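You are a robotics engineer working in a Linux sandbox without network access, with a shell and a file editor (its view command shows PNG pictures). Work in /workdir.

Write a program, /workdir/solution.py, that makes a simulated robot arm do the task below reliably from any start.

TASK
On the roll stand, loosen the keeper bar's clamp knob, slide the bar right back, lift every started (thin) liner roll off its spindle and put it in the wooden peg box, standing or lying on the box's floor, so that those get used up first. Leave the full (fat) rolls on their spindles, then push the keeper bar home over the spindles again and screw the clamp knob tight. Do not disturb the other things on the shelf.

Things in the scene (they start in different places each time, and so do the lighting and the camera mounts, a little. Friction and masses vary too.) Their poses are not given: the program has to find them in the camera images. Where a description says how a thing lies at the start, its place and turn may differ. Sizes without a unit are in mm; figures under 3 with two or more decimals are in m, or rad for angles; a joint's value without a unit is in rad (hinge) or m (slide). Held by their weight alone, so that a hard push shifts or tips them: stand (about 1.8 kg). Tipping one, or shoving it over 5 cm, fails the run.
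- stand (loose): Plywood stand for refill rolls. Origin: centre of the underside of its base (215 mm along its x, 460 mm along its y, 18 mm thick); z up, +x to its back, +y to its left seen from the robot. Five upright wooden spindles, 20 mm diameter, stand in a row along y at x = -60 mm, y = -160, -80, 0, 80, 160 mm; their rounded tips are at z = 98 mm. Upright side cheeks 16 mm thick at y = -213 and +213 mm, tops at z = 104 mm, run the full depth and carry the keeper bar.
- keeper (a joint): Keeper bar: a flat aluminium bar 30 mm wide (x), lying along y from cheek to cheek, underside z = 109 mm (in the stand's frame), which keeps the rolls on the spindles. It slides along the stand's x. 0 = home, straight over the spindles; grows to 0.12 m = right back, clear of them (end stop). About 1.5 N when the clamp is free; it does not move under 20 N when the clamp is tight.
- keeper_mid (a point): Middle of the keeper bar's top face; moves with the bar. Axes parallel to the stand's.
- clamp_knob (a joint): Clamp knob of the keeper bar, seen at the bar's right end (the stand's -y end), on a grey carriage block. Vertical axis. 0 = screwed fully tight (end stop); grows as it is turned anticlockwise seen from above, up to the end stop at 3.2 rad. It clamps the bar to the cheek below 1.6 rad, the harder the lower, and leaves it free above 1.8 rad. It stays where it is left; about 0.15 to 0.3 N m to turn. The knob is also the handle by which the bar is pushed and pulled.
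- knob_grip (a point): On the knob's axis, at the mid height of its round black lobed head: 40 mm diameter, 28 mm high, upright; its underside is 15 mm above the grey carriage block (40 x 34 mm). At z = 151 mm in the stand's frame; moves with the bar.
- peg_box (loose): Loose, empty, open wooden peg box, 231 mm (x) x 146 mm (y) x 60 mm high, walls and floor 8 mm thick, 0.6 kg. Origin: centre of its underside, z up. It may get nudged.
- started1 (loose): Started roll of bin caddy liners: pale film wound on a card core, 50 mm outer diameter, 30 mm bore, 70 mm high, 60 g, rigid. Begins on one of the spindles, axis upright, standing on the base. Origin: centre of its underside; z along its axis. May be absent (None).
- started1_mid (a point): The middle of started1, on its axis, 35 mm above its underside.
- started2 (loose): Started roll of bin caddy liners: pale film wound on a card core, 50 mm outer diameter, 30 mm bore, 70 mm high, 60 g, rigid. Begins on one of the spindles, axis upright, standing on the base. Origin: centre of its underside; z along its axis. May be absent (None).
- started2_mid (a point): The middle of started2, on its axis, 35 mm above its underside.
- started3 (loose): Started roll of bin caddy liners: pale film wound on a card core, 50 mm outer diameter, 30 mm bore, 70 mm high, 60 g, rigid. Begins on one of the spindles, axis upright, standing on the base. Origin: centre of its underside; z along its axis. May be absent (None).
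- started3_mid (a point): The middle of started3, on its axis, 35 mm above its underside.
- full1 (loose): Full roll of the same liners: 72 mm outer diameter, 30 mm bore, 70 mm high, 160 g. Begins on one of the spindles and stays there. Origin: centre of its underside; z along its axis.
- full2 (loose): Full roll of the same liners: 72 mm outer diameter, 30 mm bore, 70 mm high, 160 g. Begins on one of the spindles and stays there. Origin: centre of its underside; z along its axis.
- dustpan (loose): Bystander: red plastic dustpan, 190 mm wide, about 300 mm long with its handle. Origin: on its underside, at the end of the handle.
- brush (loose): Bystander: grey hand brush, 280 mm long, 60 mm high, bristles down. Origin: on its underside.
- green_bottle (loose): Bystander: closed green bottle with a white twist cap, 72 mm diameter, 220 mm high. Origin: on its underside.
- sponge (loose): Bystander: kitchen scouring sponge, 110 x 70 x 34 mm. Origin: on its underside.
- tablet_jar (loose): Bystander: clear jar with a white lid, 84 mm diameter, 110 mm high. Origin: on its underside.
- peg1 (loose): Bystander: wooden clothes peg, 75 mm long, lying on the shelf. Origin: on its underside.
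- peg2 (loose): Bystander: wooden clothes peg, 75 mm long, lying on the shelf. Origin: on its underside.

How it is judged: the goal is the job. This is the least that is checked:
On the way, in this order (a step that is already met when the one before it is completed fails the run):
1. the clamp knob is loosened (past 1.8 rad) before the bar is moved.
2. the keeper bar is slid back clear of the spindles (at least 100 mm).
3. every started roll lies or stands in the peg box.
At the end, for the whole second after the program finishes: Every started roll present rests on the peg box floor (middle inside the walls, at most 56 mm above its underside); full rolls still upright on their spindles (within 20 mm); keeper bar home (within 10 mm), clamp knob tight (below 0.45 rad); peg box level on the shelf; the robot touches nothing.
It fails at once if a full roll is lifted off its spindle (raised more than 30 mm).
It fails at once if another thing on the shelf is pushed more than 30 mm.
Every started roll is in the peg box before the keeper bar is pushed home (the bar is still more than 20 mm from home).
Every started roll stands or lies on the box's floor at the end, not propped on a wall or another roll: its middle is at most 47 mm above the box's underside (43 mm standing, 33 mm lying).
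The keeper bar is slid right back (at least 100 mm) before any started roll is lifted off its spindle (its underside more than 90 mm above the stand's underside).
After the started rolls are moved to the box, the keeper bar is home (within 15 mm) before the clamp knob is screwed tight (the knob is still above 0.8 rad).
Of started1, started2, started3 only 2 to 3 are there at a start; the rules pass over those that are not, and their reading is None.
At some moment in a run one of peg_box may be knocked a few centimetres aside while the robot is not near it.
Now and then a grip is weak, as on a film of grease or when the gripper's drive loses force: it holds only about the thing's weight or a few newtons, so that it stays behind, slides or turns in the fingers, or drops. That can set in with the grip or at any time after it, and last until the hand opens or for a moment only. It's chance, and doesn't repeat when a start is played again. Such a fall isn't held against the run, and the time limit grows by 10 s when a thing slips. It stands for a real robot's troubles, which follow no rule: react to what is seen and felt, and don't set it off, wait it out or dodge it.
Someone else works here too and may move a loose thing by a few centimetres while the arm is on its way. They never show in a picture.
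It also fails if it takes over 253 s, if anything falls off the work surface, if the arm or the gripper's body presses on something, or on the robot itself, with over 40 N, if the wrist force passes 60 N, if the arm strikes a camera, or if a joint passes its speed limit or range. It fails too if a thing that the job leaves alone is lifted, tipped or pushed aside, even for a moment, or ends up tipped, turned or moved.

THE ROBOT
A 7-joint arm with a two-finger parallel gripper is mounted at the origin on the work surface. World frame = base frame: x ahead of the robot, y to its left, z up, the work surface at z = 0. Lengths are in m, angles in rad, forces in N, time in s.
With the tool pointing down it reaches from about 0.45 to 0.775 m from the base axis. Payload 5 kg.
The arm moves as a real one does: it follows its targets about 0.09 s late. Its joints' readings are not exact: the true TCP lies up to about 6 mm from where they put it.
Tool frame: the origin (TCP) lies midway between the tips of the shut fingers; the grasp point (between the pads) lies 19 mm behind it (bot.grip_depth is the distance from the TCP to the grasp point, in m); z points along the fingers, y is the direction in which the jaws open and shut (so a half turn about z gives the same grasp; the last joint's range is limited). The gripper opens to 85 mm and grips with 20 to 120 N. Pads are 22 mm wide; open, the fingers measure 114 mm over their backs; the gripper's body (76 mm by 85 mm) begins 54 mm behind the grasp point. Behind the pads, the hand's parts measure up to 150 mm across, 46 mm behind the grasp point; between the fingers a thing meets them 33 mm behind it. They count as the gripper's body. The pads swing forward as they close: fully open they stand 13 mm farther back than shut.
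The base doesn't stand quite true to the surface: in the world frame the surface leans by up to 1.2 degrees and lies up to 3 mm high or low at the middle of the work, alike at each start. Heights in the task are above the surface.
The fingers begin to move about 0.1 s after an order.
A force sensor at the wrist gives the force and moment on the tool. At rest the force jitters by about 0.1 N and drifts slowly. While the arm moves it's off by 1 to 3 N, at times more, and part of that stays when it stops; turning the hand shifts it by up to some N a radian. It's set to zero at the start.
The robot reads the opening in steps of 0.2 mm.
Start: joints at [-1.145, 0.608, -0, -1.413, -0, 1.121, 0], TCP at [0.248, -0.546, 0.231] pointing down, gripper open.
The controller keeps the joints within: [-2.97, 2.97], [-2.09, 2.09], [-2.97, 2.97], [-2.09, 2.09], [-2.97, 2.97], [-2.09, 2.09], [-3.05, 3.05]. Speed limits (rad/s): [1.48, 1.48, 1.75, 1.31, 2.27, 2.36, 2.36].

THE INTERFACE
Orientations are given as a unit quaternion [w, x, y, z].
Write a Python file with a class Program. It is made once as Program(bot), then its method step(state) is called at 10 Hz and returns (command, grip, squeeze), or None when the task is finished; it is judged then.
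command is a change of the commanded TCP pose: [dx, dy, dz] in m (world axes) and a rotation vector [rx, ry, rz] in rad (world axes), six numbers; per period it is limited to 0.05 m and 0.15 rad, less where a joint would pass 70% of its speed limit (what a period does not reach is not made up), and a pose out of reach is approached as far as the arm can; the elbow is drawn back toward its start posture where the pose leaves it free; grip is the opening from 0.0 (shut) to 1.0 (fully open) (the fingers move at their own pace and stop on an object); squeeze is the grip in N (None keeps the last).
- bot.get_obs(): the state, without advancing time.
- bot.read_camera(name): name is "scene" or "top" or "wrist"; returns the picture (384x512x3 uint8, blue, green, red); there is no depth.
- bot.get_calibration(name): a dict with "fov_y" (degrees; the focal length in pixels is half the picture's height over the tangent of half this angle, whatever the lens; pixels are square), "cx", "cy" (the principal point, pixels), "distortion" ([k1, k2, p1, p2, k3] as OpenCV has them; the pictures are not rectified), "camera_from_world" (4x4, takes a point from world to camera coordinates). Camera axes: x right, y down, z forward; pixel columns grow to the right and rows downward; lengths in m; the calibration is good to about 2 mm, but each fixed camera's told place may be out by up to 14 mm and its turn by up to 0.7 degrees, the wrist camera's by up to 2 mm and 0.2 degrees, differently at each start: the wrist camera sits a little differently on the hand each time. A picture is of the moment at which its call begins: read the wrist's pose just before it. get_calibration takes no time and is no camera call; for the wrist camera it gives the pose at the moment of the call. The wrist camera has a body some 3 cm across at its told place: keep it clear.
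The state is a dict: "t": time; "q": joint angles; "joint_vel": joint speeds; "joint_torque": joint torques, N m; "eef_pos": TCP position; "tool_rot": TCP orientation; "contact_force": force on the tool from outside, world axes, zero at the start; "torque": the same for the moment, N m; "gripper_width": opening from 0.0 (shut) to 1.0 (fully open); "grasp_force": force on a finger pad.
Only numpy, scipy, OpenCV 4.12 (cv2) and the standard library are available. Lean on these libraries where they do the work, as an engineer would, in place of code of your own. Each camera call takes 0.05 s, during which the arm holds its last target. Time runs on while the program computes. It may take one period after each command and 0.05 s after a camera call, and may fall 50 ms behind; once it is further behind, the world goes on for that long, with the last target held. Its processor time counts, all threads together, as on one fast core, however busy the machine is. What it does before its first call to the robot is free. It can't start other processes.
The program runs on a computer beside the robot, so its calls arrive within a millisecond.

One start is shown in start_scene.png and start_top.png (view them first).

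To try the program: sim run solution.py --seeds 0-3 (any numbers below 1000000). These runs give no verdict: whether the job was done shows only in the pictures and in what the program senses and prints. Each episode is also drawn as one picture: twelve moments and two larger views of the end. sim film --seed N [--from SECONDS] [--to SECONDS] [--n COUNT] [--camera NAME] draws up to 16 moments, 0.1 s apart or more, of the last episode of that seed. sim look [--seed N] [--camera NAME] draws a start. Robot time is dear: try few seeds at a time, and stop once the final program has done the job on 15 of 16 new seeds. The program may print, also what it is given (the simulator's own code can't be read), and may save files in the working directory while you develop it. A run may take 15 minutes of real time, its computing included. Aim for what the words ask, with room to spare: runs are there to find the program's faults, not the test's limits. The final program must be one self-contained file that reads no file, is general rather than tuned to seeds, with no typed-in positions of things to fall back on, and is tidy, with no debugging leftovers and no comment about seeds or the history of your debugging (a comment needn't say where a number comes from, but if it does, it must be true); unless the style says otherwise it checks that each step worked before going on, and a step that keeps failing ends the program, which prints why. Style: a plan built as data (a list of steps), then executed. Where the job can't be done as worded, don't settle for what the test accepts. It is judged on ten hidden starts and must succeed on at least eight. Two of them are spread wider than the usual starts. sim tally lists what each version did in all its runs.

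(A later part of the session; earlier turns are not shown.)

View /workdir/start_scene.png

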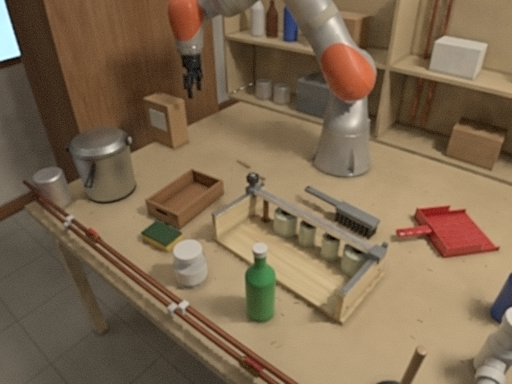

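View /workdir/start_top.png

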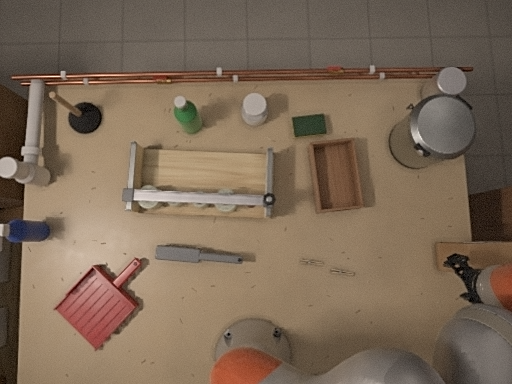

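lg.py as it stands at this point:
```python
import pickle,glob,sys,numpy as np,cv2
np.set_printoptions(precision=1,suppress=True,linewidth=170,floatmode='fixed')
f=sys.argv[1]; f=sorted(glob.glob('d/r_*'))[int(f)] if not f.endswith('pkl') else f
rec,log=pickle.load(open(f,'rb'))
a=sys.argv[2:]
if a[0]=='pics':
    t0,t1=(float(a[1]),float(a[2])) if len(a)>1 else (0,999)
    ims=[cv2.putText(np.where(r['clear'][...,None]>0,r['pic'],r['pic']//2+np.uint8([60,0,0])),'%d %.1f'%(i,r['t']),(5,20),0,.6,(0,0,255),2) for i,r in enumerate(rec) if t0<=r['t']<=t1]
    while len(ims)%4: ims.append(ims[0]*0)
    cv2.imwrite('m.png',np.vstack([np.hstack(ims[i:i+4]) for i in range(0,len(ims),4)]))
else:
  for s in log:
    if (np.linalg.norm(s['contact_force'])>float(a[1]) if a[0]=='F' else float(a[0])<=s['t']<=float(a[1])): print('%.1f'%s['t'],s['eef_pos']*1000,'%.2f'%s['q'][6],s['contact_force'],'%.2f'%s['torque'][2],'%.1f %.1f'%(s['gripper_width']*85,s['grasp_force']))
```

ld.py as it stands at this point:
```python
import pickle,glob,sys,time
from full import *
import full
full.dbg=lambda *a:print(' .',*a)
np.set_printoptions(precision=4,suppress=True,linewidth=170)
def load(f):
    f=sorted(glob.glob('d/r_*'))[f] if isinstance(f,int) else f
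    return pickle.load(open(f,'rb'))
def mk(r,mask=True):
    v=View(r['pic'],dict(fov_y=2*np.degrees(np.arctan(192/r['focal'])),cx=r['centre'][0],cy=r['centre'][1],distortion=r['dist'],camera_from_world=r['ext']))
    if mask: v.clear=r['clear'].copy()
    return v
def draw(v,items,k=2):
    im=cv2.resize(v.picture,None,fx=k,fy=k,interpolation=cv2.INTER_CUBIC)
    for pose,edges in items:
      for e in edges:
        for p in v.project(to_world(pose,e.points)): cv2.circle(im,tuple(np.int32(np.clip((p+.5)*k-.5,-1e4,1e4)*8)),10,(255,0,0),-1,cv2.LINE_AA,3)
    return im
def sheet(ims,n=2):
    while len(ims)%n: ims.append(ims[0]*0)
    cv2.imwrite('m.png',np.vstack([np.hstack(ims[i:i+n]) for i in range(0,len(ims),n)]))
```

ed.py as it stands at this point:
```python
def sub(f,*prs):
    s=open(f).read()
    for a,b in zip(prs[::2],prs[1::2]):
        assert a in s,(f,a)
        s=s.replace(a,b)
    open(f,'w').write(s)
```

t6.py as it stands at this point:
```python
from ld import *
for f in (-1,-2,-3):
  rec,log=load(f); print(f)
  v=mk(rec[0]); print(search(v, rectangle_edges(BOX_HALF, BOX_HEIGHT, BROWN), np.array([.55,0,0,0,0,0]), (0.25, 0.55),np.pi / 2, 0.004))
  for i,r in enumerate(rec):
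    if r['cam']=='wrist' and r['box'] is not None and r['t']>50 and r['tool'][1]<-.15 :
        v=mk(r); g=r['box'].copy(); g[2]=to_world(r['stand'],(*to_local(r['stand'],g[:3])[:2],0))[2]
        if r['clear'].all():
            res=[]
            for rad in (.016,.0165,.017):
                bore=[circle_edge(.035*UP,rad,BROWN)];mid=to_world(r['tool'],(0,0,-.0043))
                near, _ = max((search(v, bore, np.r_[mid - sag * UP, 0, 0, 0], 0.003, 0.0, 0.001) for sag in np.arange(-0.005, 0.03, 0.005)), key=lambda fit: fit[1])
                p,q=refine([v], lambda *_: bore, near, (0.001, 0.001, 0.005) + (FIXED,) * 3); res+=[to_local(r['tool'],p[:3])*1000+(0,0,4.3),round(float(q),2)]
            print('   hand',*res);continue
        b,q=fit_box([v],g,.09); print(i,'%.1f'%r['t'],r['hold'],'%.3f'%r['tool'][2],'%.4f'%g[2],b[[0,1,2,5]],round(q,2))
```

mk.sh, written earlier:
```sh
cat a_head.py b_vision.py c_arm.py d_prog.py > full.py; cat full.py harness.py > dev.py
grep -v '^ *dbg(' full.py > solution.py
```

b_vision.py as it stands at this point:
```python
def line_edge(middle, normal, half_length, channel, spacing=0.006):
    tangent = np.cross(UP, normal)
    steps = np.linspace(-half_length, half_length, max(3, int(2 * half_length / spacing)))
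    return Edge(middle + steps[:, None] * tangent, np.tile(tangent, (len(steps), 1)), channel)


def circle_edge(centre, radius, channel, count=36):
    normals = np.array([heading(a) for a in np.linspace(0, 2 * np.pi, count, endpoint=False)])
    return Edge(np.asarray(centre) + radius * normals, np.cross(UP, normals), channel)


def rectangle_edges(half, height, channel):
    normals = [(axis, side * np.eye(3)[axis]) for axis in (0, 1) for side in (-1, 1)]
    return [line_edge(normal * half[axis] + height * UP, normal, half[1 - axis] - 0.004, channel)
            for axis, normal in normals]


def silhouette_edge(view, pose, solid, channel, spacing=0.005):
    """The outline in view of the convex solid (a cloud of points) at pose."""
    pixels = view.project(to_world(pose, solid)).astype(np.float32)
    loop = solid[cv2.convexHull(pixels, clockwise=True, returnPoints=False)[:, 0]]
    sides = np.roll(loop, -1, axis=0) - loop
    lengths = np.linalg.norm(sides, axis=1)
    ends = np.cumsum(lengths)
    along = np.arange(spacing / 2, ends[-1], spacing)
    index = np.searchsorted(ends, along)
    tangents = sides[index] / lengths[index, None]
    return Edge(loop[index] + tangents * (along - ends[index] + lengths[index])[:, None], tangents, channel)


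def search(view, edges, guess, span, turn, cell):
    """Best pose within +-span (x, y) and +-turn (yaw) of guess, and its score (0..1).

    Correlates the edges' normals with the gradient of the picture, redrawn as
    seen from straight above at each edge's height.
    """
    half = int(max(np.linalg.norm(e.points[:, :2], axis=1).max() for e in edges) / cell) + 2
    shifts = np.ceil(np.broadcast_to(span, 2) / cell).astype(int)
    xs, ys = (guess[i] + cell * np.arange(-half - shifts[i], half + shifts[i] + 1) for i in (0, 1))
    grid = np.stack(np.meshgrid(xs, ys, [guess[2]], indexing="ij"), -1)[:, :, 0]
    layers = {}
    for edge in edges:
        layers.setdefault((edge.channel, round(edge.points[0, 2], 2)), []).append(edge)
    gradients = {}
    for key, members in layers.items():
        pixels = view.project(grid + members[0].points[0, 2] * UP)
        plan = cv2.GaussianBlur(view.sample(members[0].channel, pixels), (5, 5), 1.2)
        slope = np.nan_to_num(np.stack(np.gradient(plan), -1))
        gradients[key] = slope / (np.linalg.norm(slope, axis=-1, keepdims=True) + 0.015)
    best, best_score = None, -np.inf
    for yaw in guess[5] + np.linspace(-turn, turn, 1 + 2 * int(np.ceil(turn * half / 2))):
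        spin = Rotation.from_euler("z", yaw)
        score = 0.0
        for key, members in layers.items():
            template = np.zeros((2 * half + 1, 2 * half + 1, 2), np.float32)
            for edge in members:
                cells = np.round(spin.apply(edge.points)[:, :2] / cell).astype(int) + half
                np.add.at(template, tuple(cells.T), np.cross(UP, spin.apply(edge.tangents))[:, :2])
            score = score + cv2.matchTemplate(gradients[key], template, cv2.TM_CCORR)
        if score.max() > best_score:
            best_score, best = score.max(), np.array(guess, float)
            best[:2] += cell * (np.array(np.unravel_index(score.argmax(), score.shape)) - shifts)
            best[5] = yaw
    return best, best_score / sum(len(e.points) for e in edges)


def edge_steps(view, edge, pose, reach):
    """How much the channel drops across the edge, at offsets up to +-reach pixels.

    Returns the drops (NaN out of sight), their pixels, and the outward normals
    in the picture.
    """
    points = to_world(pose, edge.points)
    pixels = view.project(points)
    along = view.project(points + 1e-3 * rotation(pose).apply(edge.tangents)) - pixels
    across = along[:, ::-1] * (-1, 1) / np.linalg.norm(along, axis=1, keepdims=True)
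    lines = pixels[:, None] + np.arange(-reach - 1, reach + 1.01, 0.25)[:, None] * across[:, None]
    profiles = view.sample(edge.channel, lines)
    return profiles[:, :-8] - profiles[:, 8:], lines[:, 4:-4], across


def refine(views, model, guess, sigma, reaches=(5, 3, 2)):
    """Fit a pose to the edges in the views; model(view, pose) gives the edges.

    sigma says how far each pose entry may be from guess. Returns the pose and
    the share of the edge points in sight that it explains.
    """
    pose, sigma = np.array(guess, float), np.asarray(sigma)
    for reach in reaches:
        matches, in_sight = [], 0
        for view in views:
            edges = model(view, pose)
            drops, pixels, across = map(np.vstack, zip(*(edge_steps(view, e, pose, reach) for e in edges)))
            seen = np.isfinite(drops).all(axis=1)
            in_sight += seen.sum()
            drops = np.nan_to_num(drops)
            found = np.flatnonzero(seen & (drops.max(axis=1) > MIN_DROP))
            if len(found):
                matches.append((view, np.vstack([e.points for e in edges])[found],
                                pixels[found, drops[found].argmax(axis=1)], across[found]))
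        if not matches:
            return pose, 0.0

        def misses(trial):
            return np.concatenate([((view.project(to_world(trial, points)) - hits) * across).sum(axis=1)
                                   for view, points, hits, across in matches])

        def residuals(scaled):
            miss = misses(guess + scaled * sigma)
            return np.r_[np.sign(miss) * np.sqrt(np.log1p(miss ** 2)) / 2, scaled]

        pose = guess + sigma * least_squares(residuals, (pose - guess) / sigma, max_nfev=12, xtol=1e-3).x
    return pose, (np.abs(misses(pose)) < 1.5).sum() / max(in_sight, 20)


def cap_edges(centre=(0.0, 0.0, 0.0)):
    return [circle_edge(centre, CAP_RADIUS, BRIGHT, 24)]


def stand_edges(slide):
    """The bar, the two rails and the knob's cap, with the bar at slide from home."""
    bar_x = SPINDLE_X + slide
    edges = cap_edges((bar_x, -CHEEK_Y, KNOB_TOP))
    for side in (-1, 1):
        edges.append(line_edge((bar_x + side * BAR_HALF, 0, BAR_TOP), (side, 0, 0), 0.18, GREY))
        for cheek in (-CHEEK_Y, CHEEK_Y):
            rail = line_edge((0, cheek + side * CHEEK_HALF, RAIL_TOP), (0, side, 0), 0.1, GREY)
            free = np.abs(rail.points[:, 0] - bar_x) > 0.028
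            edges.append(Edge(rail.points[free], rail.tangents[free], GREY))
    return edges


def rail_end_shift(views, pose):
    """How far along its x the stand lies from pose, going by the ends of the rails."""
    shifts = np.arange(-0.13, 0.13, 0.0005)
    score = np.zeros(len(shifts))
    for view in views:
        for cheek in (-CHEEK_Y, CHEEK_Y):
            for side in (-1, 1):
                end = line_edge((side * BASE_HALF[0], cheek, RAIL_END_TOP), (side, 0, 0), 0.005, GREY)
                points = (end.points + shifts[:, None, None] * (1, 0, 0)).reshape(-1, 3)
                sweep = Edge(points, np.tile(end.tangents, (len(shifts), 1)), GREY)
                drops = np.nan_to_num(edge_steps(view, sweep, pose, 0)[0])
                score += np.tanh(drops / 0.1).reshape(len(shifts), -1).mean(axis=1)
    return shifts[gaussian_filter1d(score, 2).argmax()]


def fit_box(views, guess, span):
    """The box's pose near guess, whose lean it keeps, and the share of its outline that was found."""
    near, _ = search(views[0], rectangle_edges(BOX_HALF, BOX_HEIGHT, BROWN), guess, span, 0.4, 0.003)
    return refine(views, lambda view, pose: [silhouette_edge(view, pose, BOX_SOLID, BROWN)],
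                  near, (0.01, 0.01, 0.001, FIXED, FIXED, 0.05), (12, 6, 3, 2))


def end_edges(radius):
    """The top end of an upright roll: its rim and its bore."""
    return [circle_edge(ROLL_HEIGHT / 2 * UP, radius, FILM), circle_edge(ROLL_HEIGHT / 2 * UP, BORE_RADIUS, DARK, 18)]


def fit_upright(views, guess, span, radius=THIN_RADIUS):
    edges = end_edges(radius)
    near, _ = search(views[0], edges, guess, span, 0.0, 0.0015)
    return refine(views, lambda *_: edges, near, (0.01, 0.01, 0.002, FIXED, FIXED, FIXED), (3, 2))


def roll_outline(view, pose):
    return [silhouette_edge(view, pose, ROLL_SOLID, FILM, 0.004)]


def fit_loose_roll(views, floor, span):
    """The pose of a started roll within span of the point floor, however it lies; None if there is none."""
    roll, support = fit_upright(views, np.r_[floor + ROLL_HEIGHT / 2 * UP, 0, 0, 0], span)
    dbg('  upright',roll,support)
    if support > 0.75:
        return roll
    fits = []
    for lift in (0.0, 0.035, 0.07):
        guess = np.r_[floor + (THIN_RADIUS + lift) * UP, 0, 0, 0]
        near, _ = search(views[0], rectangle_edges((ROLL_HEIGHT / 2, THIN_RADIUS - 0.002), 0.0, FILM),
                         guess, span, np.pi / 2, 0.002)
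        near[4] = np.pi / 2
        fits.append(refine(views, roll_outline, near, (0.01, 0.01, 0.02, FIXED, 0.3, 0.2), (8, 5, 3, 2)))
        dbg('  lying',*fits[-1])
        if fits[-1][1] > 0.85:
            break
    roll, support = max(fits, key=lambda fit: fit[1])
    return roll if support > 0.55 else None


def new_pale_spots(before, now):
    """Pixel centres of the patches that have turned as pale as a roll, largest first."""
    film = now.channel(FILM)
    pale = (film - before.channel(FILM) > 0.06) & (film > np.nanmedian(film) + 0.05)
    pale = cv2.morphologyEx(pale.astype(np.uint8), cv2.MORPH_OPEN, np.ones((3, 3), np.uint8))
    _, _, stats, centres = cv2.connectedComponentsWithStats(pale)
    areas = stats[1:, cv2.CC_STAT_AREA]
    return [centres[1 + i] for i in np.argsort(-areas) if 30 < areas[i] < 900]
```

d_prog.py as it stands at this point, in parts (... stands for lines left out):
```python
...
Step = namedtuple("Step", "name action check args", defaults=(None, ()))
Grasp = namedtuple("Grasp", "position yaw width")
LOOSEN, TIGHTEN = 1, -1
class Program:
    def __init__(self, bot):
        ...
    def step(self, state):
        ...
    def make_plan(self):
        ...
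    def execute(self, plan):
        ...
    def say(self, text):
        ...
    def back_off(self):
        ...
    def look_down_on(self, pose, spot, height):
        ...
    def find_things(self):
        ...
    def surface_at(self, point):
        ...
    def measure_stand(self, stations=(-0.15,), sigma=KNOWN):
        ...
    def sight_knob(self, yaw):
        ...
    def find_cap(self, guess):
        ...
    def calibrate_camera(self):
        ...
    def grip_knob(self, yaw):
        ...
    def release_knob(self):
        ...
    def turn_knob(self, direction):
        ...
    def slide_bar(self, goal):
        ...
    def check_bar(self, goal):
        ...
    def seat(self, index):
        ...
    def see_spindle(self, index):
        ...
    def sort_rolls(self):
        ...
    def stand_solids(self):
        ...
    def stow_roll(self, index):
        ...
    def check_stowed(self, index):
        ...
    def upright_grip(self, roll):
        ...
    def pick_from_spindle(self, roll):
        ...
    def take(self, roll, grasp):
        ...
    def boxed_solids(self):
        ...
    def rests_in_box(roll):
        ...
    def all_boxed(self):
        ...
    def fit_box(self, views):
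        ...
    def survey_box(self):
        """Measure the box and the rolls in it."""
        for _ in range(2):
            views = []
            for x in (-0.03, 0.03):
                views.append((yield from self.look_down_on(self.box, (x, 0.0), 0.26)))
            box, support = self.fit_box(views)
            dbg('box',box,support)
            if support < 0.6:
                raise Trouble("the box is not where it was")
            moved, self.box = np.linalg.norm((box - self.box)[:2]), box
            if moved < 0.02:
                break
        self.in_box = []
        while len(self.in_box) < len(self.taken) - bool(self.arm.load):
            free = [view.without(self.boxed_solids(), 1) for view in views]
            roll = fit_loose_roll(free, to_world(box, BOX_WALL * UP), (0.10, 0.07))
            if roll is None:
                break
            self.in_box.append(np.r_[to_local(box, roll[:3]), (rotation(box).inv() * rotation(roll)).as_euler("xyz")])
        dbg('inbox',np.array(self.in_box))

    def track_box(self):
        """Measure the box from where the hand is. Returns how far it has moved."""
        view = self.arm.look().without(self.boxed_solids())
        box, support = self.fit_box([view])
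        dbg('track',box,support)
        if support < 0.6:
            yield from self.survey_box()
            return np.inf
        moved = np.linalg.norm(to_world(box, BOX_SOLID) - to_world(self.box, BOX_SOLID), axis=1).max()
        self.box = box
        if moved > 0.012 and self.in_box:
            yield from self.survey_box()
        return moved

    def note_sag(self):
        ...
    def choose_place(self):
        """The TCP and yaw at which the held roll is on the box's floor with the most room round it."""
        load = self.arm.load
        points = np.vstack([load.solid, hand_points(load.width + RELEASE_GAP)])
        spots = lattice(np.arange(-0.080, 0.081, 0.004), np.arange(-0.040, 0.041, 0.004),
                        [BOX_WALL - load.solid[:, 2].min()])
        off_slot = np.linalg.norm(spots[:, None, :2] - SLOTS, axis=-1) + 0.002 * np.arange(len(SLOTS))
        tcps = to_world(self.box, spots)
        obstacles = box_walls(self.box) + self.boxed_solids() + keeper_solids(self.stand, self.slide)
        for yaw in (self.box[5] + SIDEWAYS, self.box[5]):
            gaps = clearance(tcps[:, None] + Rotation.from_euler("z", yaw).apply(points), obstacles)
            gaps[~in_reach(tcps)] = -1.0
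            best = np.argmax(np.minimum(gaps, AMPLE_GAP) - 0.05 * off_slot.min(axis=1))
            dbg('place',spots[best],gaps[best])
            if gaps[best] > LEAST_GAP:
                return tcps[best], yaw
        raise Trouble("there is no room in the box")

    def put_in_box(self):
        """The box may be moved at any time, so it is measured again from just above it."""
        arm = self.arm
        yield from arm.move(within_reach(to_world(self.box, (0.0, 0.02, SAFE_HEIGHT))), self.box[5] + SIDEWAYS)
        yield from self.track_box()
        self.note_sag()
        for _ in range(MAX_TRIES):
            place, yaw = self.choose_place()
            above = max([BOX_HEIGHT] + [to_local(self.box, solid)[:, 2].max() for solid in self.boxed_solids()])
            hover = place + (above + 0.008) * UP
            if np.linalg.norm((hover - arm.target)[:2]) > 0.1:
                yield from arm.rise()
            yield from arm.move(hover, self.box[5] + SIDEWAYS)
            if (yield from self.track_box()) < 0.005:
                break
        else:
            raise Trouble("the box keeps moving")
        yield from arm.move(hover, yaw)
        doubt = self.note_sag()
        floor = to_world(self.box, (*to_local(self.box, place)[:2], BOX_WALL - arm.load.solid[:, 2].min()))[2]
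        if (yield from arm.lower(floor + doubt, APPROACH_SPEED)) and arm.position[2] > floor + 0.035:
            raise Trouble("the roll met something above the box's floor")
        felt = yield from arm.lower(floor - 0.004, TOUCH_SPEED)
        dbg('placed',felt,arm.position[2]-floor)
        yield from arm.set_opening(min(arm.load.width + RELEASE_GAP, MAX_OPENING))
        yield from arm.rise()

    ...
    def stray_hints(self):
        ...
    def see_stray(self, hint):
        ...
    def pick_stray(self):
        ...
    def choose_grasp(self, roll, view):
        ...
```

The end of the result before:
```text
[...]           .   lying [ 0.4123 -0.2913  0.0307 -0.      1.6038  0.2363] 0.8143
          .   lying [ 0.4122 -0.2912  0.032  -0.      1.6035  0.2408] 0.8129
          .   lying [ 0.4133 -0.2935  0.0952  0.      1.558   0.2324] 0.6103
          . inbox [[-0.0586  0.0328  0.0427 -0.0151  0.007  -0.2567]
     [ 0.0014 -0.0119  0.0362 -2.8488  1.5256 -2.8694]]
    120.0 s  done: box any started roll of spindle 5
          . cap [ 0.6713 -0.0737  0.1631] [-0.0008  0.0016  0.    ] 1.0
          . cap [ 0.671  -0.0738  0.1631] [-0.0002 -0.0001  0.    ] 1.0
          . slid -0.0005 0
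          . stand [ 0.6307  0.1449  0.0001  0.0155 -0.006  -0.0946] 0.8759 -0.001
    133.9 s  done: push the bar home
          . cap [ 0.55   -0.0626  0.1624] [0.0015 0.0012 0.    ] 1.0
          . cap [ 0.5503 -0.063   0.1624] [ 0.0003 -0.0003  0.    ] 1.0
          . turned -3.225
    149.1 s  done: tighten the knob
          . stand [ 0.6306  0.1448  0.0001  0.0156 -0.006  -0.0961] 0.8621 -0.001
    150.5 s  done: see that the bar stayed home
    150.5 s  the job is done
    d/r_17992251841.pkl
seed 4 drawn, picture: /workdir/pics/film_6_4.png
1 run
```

```bash
cd /workdir; python3 lg.py -1 pics 59 121
```

View /workdir/m.png

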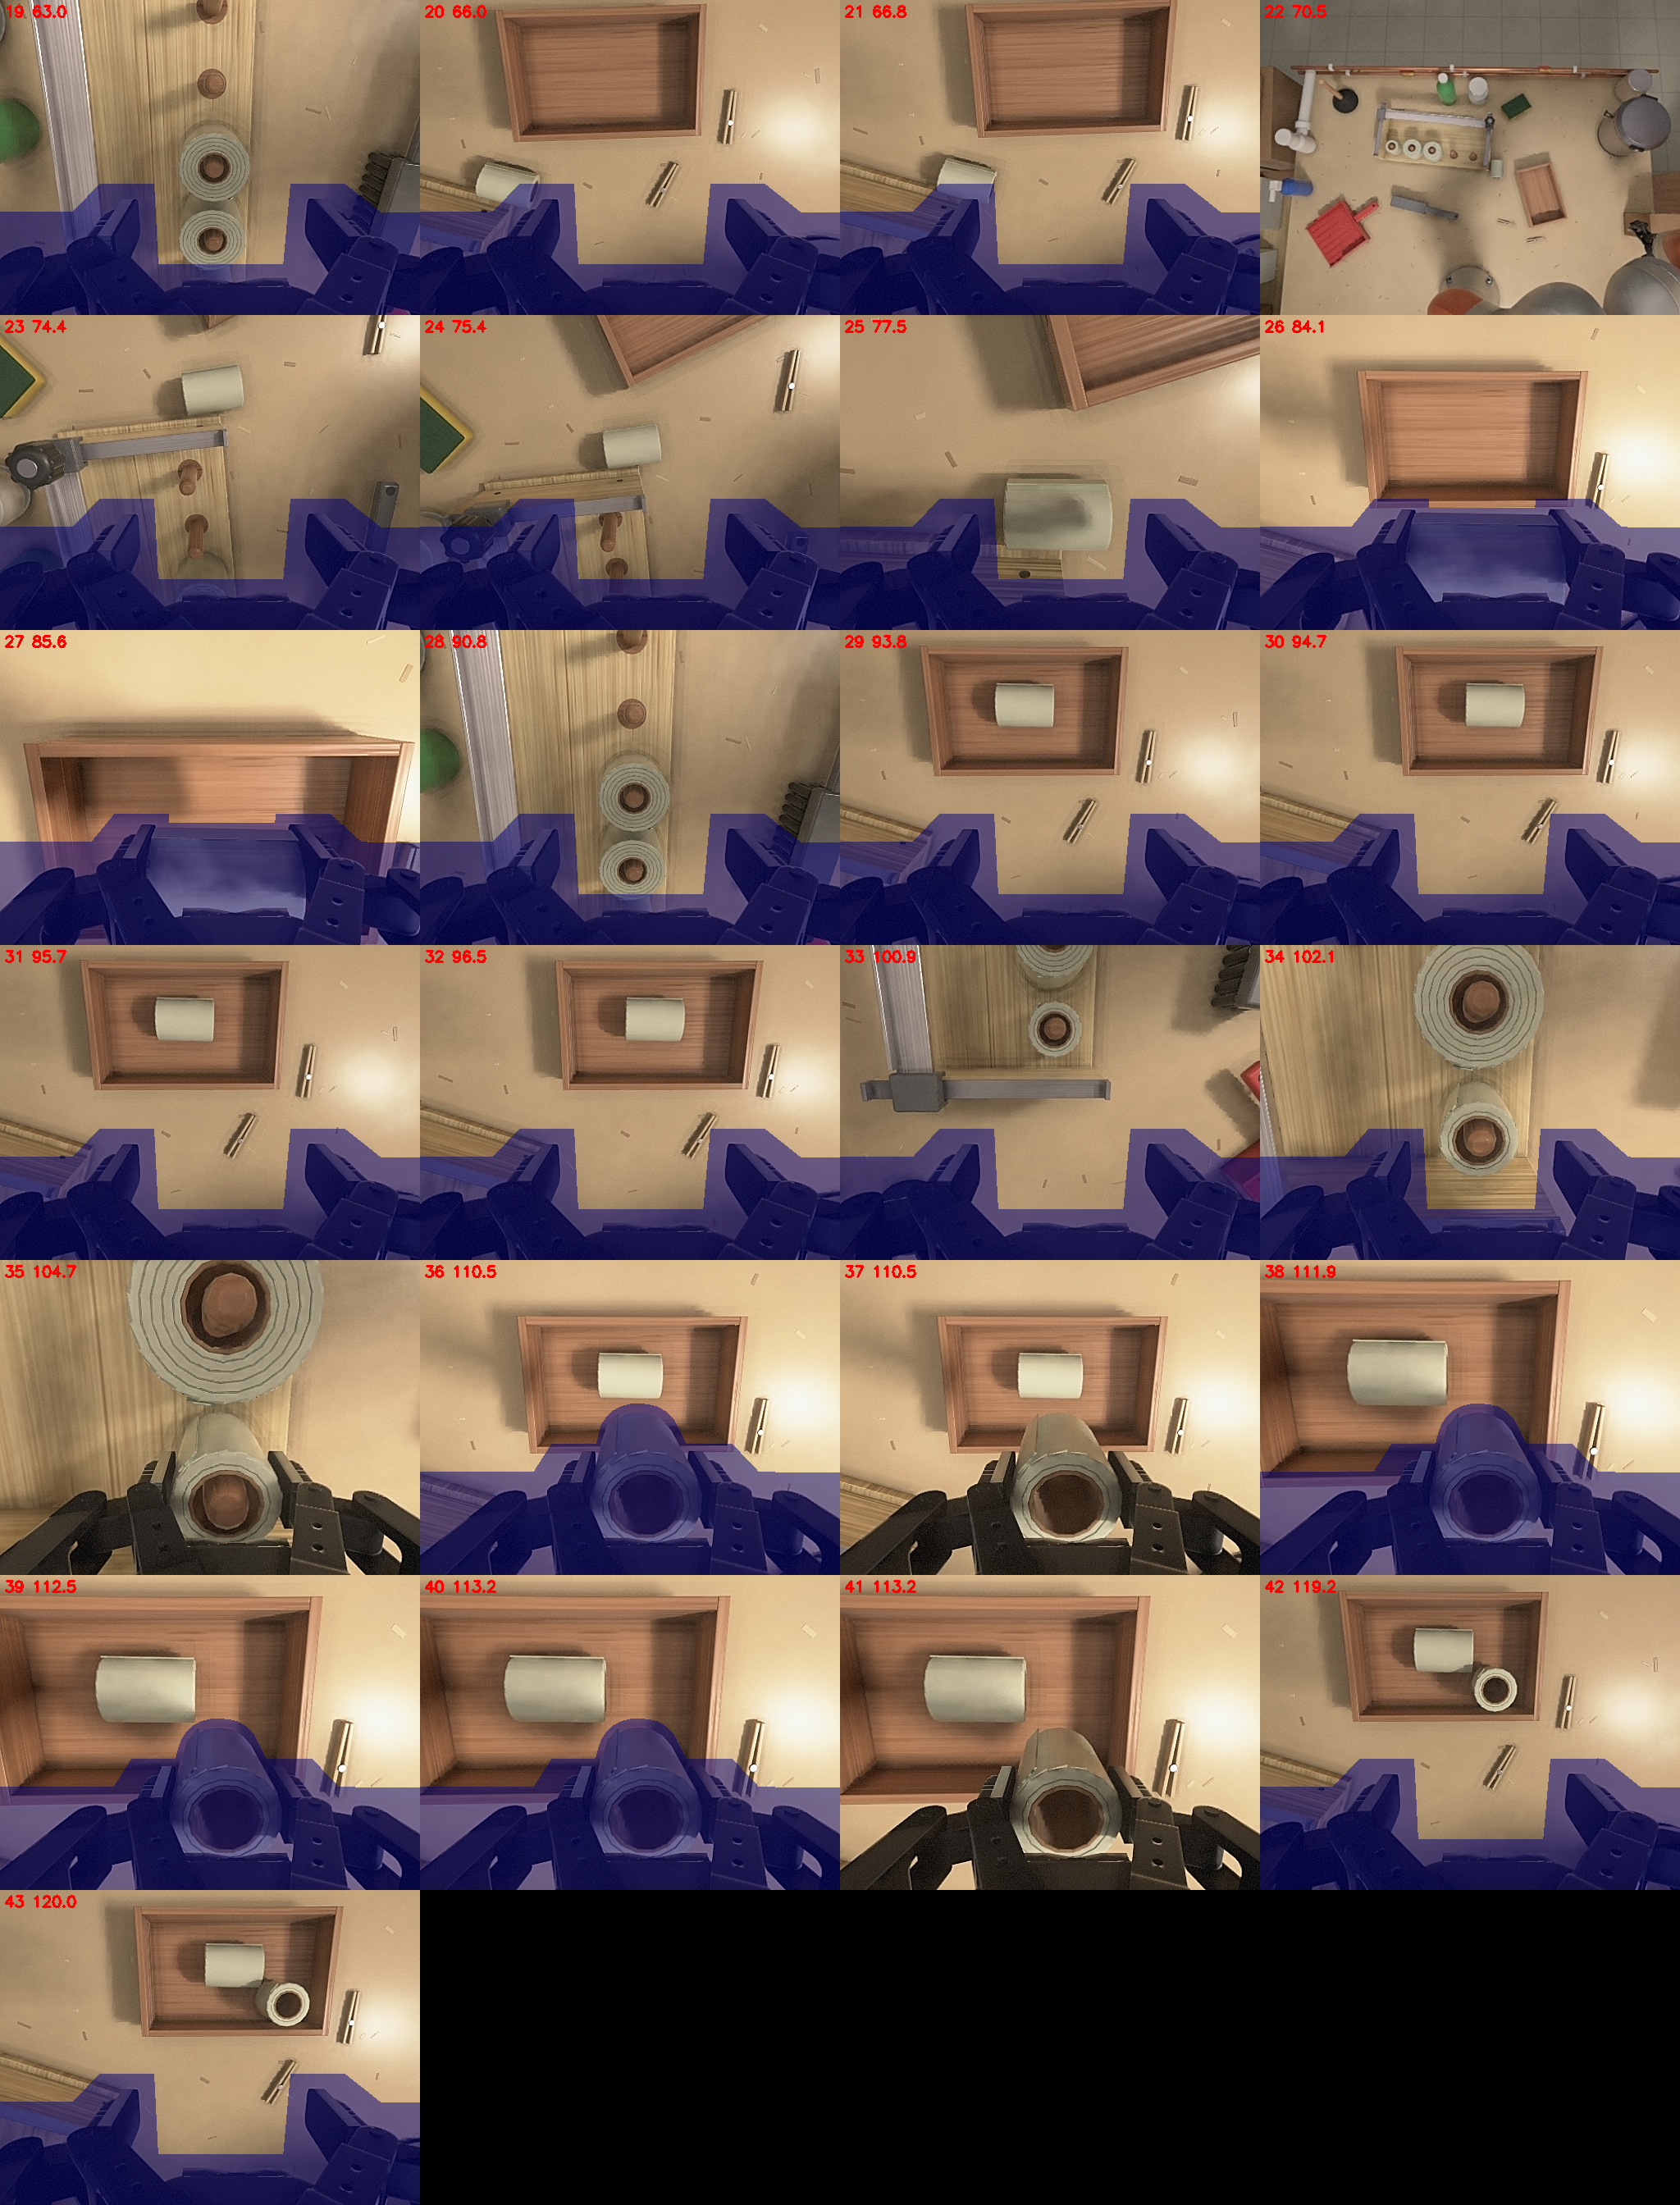

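```bash
cd /workdir; cat > t7.py <<'E'
from ld import *
rec,log=load(-1)
for i in (38,27):
    r=rec[i];v=mk(r); b=np.r_[.4082,-.2796,-.0053,r['box'][3:5],.2566]
    for e in rectangle_edges(BOX_HALF,BOX_HEIGHT,BROWN):
        P=to_world(b,e.points)[:,None]+rotation(b).apply(np.cross(e.tangents,UP))[:,None]*np.arange(-.016,.0081,.001)[:,None]
        for c in (BROWN,BRIGHT):
          pr=v.sample(c,v.project(P)); 
          if np.isfinite(pr).all(1).sum()>3: print(i,np.int32(np.nanmean(pr[np.isfinite(pr).all(1)],0)*100))
    print(search(v, rectangle_edges(BOX_HALF, BOX_HEIGHT, BROWN), b, .09, 0.4, 0.003))
E
python3 t7.py
```

```text
38 [17 17 17 17 17 16 16 16 13  9  9  9 10 10  9  7  4  1  0 -1 -1 -1 -1 -1 -2]
38 [129 129 130 129 129 130 128 127 136 153 157 156 153 154 156 155 155 158 158 158 158 158 158 158 158]
38 [14 14 14 15 14 14 14 14 14 14 14 14 15 14 14 14 11  6  3  2  1  1  1  1  1]
38 [137 136 136 136 138 140 141 141 142 146 148 147 147 147 148 148 145 144 146 149 150 151 152 153 153]
(array([ 0.4112, -0.2796, -0.0053,  0.0128, -0.0106,  0.2566]), np.float32(0.2757432))
27 [20 19 20 20 20 20 20 19 15  6  1  2  1  1  2  2  0 -1 -2 -2 -2 -2 -2 -2 -2]
27 [130 131 130 131 129 128 129 129 132 154 162 160 160 161 160 160 159 163 164 164 164 164 164 164 164]
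27 [18 18 18 18 18 18 18 18 18 17 15 15 14 15 15 14 14 12  7  3  1  1  1  1  1]
27 [132 132 131 132 132 131 131 131 131 133 144 143 143 141 142 143 143 140 142 146 146 146 146 146 147]
27 [15 15 15 15 15 15 15 15 16 13 13 13 14 13 12 12 12 10  8  7  6  5  3  2  2]
27 [138 138 137 137 137 137 137 135 136 147 149 149 148 150 150 151 146 144 144 144 143 142 144 143 144]
(array([ 0.4142, -0.2826, -0.0053,  0.0128, -0.0106,  0.2566]), np.float32(0.28960213))
```

```bash
cd /workdir; python3 - <<'E'
from ed import sub
s=open('b_vision.py').read()
a=s.index("def fit_box"); b=s.index("def end_edges")
s=s[:a]+'''def fit_box(views, guess, span):
    """The box's pose near guess, whose lean it keeps, and the share of its edges that was found.

    Glare can wash out either side of the rim, so both sides are used.
    """
    outer = rectangle_edges(BOX_HALF, BOX_HEIGHT, BROWN)
    inner = rectangle_edges(BOX_HALF - BOX_WALL, BOX_HEIGHT, DARK)
    near, _ = search(views[0], outer + inner, guess, span, 0.4, 0.003)
    near, _ = search(views[0], outer + inner, near, 0.012, 0.04, 0.0015)
    return refine(views, lambda view, pose: [silhouette_edge(view, pose, BOX_SOLID, BROWN)] + inner,
                  near, (0.01, 0.01, 0.001, FIXED, FIXED, 0.05), (4, 3, 2))


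'''+s[b:]
open('b_vision.py','w').write(s)
sub('b_vision.py','''        fits.append(refine(views, roll_outline, near, (0.01, 0.01, 0.02, FIXED, 0.3, 0.2), (8, 5, 3, 2)))
        dbg('  lying',*fits[-1])
        if fits[-1][1] > 0.85:
            break
    roll, support = max(fits, key=lambda fit: fit[1])
    return roll if support > 0.55 else None
''','''        roll, support = refine(views, roll_outline, near, (0.01, 0.01, 0.02, FIXED, 0.3, 0.2), (8, 5, 3, 2))
        inside = film[views[0].cover([to_world(roll, ROLL_SOLID)]) & views[0].clear]
        dbg('  lying',roll,support,inside.size,np.mean(inside > pale))
        if support > best_support and inside.size > 500 and np.mean(inside > pale) > 0.6:
            best, best_support = roll, support
        if best_support > 0.8:
            break
    return best
''','''    fits = []
    for lift''','''    film = views[0].channel(FILM)
    pale = np.nanmedian(film) + 0.03
    best, best_support = None, 0.5
    for lift''')
sub('d_prog.py','''        for yaw in (self.box[5] + SIDEWAYS, self.box[5]):
''','''        options = []
        for yaw, cost in ((self.box[5] + SIDEWAYS, 0.0), (self.box[5], 0.004)):
''','''            best = np.argmax(np.minimum(gaps, AMPLE_GAP) - 0.05 * off_slot.min(axis=1))
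            dbg('place',spots[best],gaps[best])
            if gaps[best] > LEAST_GAP:
                return tcps[best], yaw
        raise Trouble("there is no room in the box")
''','''            merits = np.minimum(gaps, AMPLE_GAP) - 0.05 * off_slot.min(axis=1) - cost
            best = np.where(gaps > LEAST_GAP, merits, -1.0).argmax()
            dbg('place',spots[best],gaps[best])
            if gaps[best] > LEAST_GAP:
                options.append((merits[best], tcps[best], yaw))
            if gaps[best] > AMPLE_GAP:
                break
        if not options:
            raise Trouble("there is no room in the box")
        return max(options, key=lambda option: option[0])[1:]
''','''        yield from self.track_box()
        self.note_sag()
''','''        yield from self.track_box()
        if any(abs(roll_axis(roll)[2]) < 0.7 for roll in self.in_box):
            yield from self.survey_box()  # a lying roll may have rolled
        self.note_sag()
''',"            if support < 0.6:\n                raise Trouble(\"the box","            if support < 0.5:\n                raise Trouble(\"the box","        if support < 0.6:\n            yield from self.survey_box()","        if support < 0.5:\n            yield from self.survey_box()")
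E
sh mk.sh; cat > t6.py <<'E'
from ld import *
rng=np.random.default_rng(0)
for f in sorted(glob.glob('d/r_*')):
  rec,log=load(f); print(f)
  for i,r in enumerate(rec):
    if r['cam']=='wrist' and r['box'] is not None and r['t']>50 and r['tool'][1]<-.15 and not r['clear'].all():
        v=mk(r); g=r['box'].copy(); g[2]=to_world(r['stand'],(*to_local(r['stand'],g[:3])[:2],0))[2]
        g+=rng.uniform(-1,1,6)*[.04,.04,0,0,0,.15]; t=time.process_time()
        b,q=fit_box([v],g,.09); print(i,'%.1f'%r['t'],r['hold'],'%.3f'%r['tool'][2],'%.4f'%g[2],b[[0,1,2,5]],round(q,2),round(time.process_time()-t,2))
E
python3 t6.py
```

```text
d/r_17992244359.pkl
16 62.0 True 0.248 -0.0071 [ 0.4895 -0.2693 -0.004   0.1019] 0.95 0.23
17 73.4 False 0.250 -0.0073 [ 0.5065 -0.2785 -0.0031  0.0972] 0.97 0.22
19 86.7 True 0.249 -0.0072 [ 0.5064 -0.2784 -0.0033  0.0994] 0.88 0.19
20 98.0 False 0.249 -0.0072 [ 0.5066 -0.278  -0.0032  0.0987] 0.95 0.14
22 112.5 True 0.249 -0.0072 [ 0.5064 -0.2784 -0.0032  0.0984] 0.88 0.14
23 123.3 False 0.249 -0.0072 [ 0.5066 -0.278  -0.0032  0.0978] 0.91 0.14
d/r_17992249206.pkl
18 60.2 True 0.210 -0.0048 [ 0.3848 -0.2948 -0.004  -0.1844] 0.82 0.24
20 61.5 True 0.112 -0.0050 [ 0.3702 -0.2928 -0.0052 -0.1855] 0.39 0.24
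22 67.8 False 0.257 -0.0050 [ 0.3843 -0.2951 -0.0038 -0.1818] 0.9 0.22
23 68.7 False 0.257 -0.0050 [ 0.3843 -0.295  -0.0038 -0.1822] 0.89 0.22
26 81.6 True 0.213 -0.0050 [ 0.385  -0.2948 -0.0036 -0.1838] 0.82 0.23
28 82.9 True 0.132 -0.0050 [ 0.3851 -0.295  -0.0033 -0.1844] 0.81 0.14
30 89.7 False 0.257 -0.0050 [ 0.3844 -0.2951 -0.0039 -0.1833] 0.9 0.14
31 90.6 False 0.257 -0.0050 [ 0.3842 -0.295  -0.004  -0.1835] 0.9 0.14
d/r_17992249207.pkl
18 59.8 True 0.207 -0.0080 [ 0.4082 -0.2798 -0.0051  0.2568] 1.0 0.15
20 61.2 True 0.101 -0.0081 [ 0.4075 -0.2808 -0.0072  0.2548] 0.98 0.14
22 69.6 False 0.246 -0.0081 [ 0.4078 -0.2796 -0.0058  0.2567] 0.98 0.14
23 70.4 False 0.246 -0.0081 [ 0.4076 -0.2797 -0.0056  0.2569] 0.97 0.14
25 77.3 False 0.239 -0.0081 [ 0.4079 -0.2795 -0.0057  0.2572] 0.99 0.15
26 78.2 False 0.240 -0.0081 [ 0.4077 -0.2796 -0.0056  0.2559] 0.95 0.15
28 84.1 False 0.252 -0.0081 [ 0.4079 -0.2793 -0.0071  0.2584] 0.99 0.14
29 84.9 False 0.252 -0.0081 [ 0.4083 -0.279  -0.0071  0.2583] 0.99 0.14
30 87.6 False 0.084 -0.0081 [ 0.4081 -0.2805 -0.0053  0.2556] 0.99 0.14
31 93.4 True 0.193 -0.0081 [ 0.4082 -0.28   -0.0052  0.2558] 0.98 0.14
33 94.6 True 0.090 -0.0082 [ 0.4071 -0.2812 -0.0082  0.2555] 0.99 0.14
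35 101.6 False 0.234 -0.0083 [ 0.408  -0.2798 -0.0056  0.2572] 1.0 0.17
36 102.5 False 0.235 -0.0083 [ 0.4077 -0.2798 -0.0054  0.2567] 0.98 0.16
38 109.3 False 0.236 -0.0082 [ 0.408  -0.2795 -0.0057  0.257 ] 0.98 0.14
39 110.2 False 0.237 -0.0082 [ 0.4077 -0.2796 -0.0056  0.2555] 0.98 0.14
41 120.2 False 0.238 -0.0081 [ 0.408  -0.2796 -0.0057  0.2577] 1.0 0.14
42 121.0 False 0.238 -0.0081 [ 0.4077 -0.2796 -0.0056  0.2581] 0.98 0.14
d/r_17992251841.pkl
20 66.0 False 0.252 -0.0078 [ 0.408  -0.2795 -0.0058  0.2562] 0.99 0.14
21 66.8 False 0.252 -0.0078 [ 0.4078 -0.2796 -0.0056  0.2566] 0.99 0.14
26 84.1 True 0.210 -0.0079 [ 0.4082 -0.28   -0.0052  0.2552] 0.94 0.14
27 85.6 True 0.081 -0.0079 [ 0.4176 -0.2986 -0.0094  0.2559] 0.41 0.14
29 93.8 False 0.254 -0.0079 [ 0.408  -0.2795 -0.0057  0.2564] 1.0 0.14
30 94.7 False 0.255 -0.0079 [ 0.4078 -0.2796 -0.0056  0.2552] 0.97 0.14
31 95.7 False 0.254 -0.0079 [ 0.408  -0.2796 -0.0058  0.2566] 0.97 0.15
32 96.5 False 0.255 -0.0079 [ 0.4078 -0.2796 -0.0056  0.2556] 0.97 0.15
36 110.5 True 0.210 -0.0079 [ 0.4083 -0.2798 -0.0053  0.2533] 0.97 0.14
38 111.9 True 0.110 -0.0079 [ 0.4076 -0.281  -0.0079  0.2551] 0.96 0.14
39 112.5 True 0.108 -0.0078 [ 0.4076 -0.2808 -0.0073  0.2549] 0.97 0.14
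40 113.2 True 0.108 -0.0079 [ 0.4076 -0.281  -0.0079  0.2548] 0.99 0.14
42 119.2 False 0.252 -0.0079 [ 0.4079 -0.2797 -0.0058  0.2562] 0.99 0.15
43 120.0 False 0.252 -0.0079 [ 0.4077 -0.2798 -0.0057  0.2559] 0.98 0.15
```

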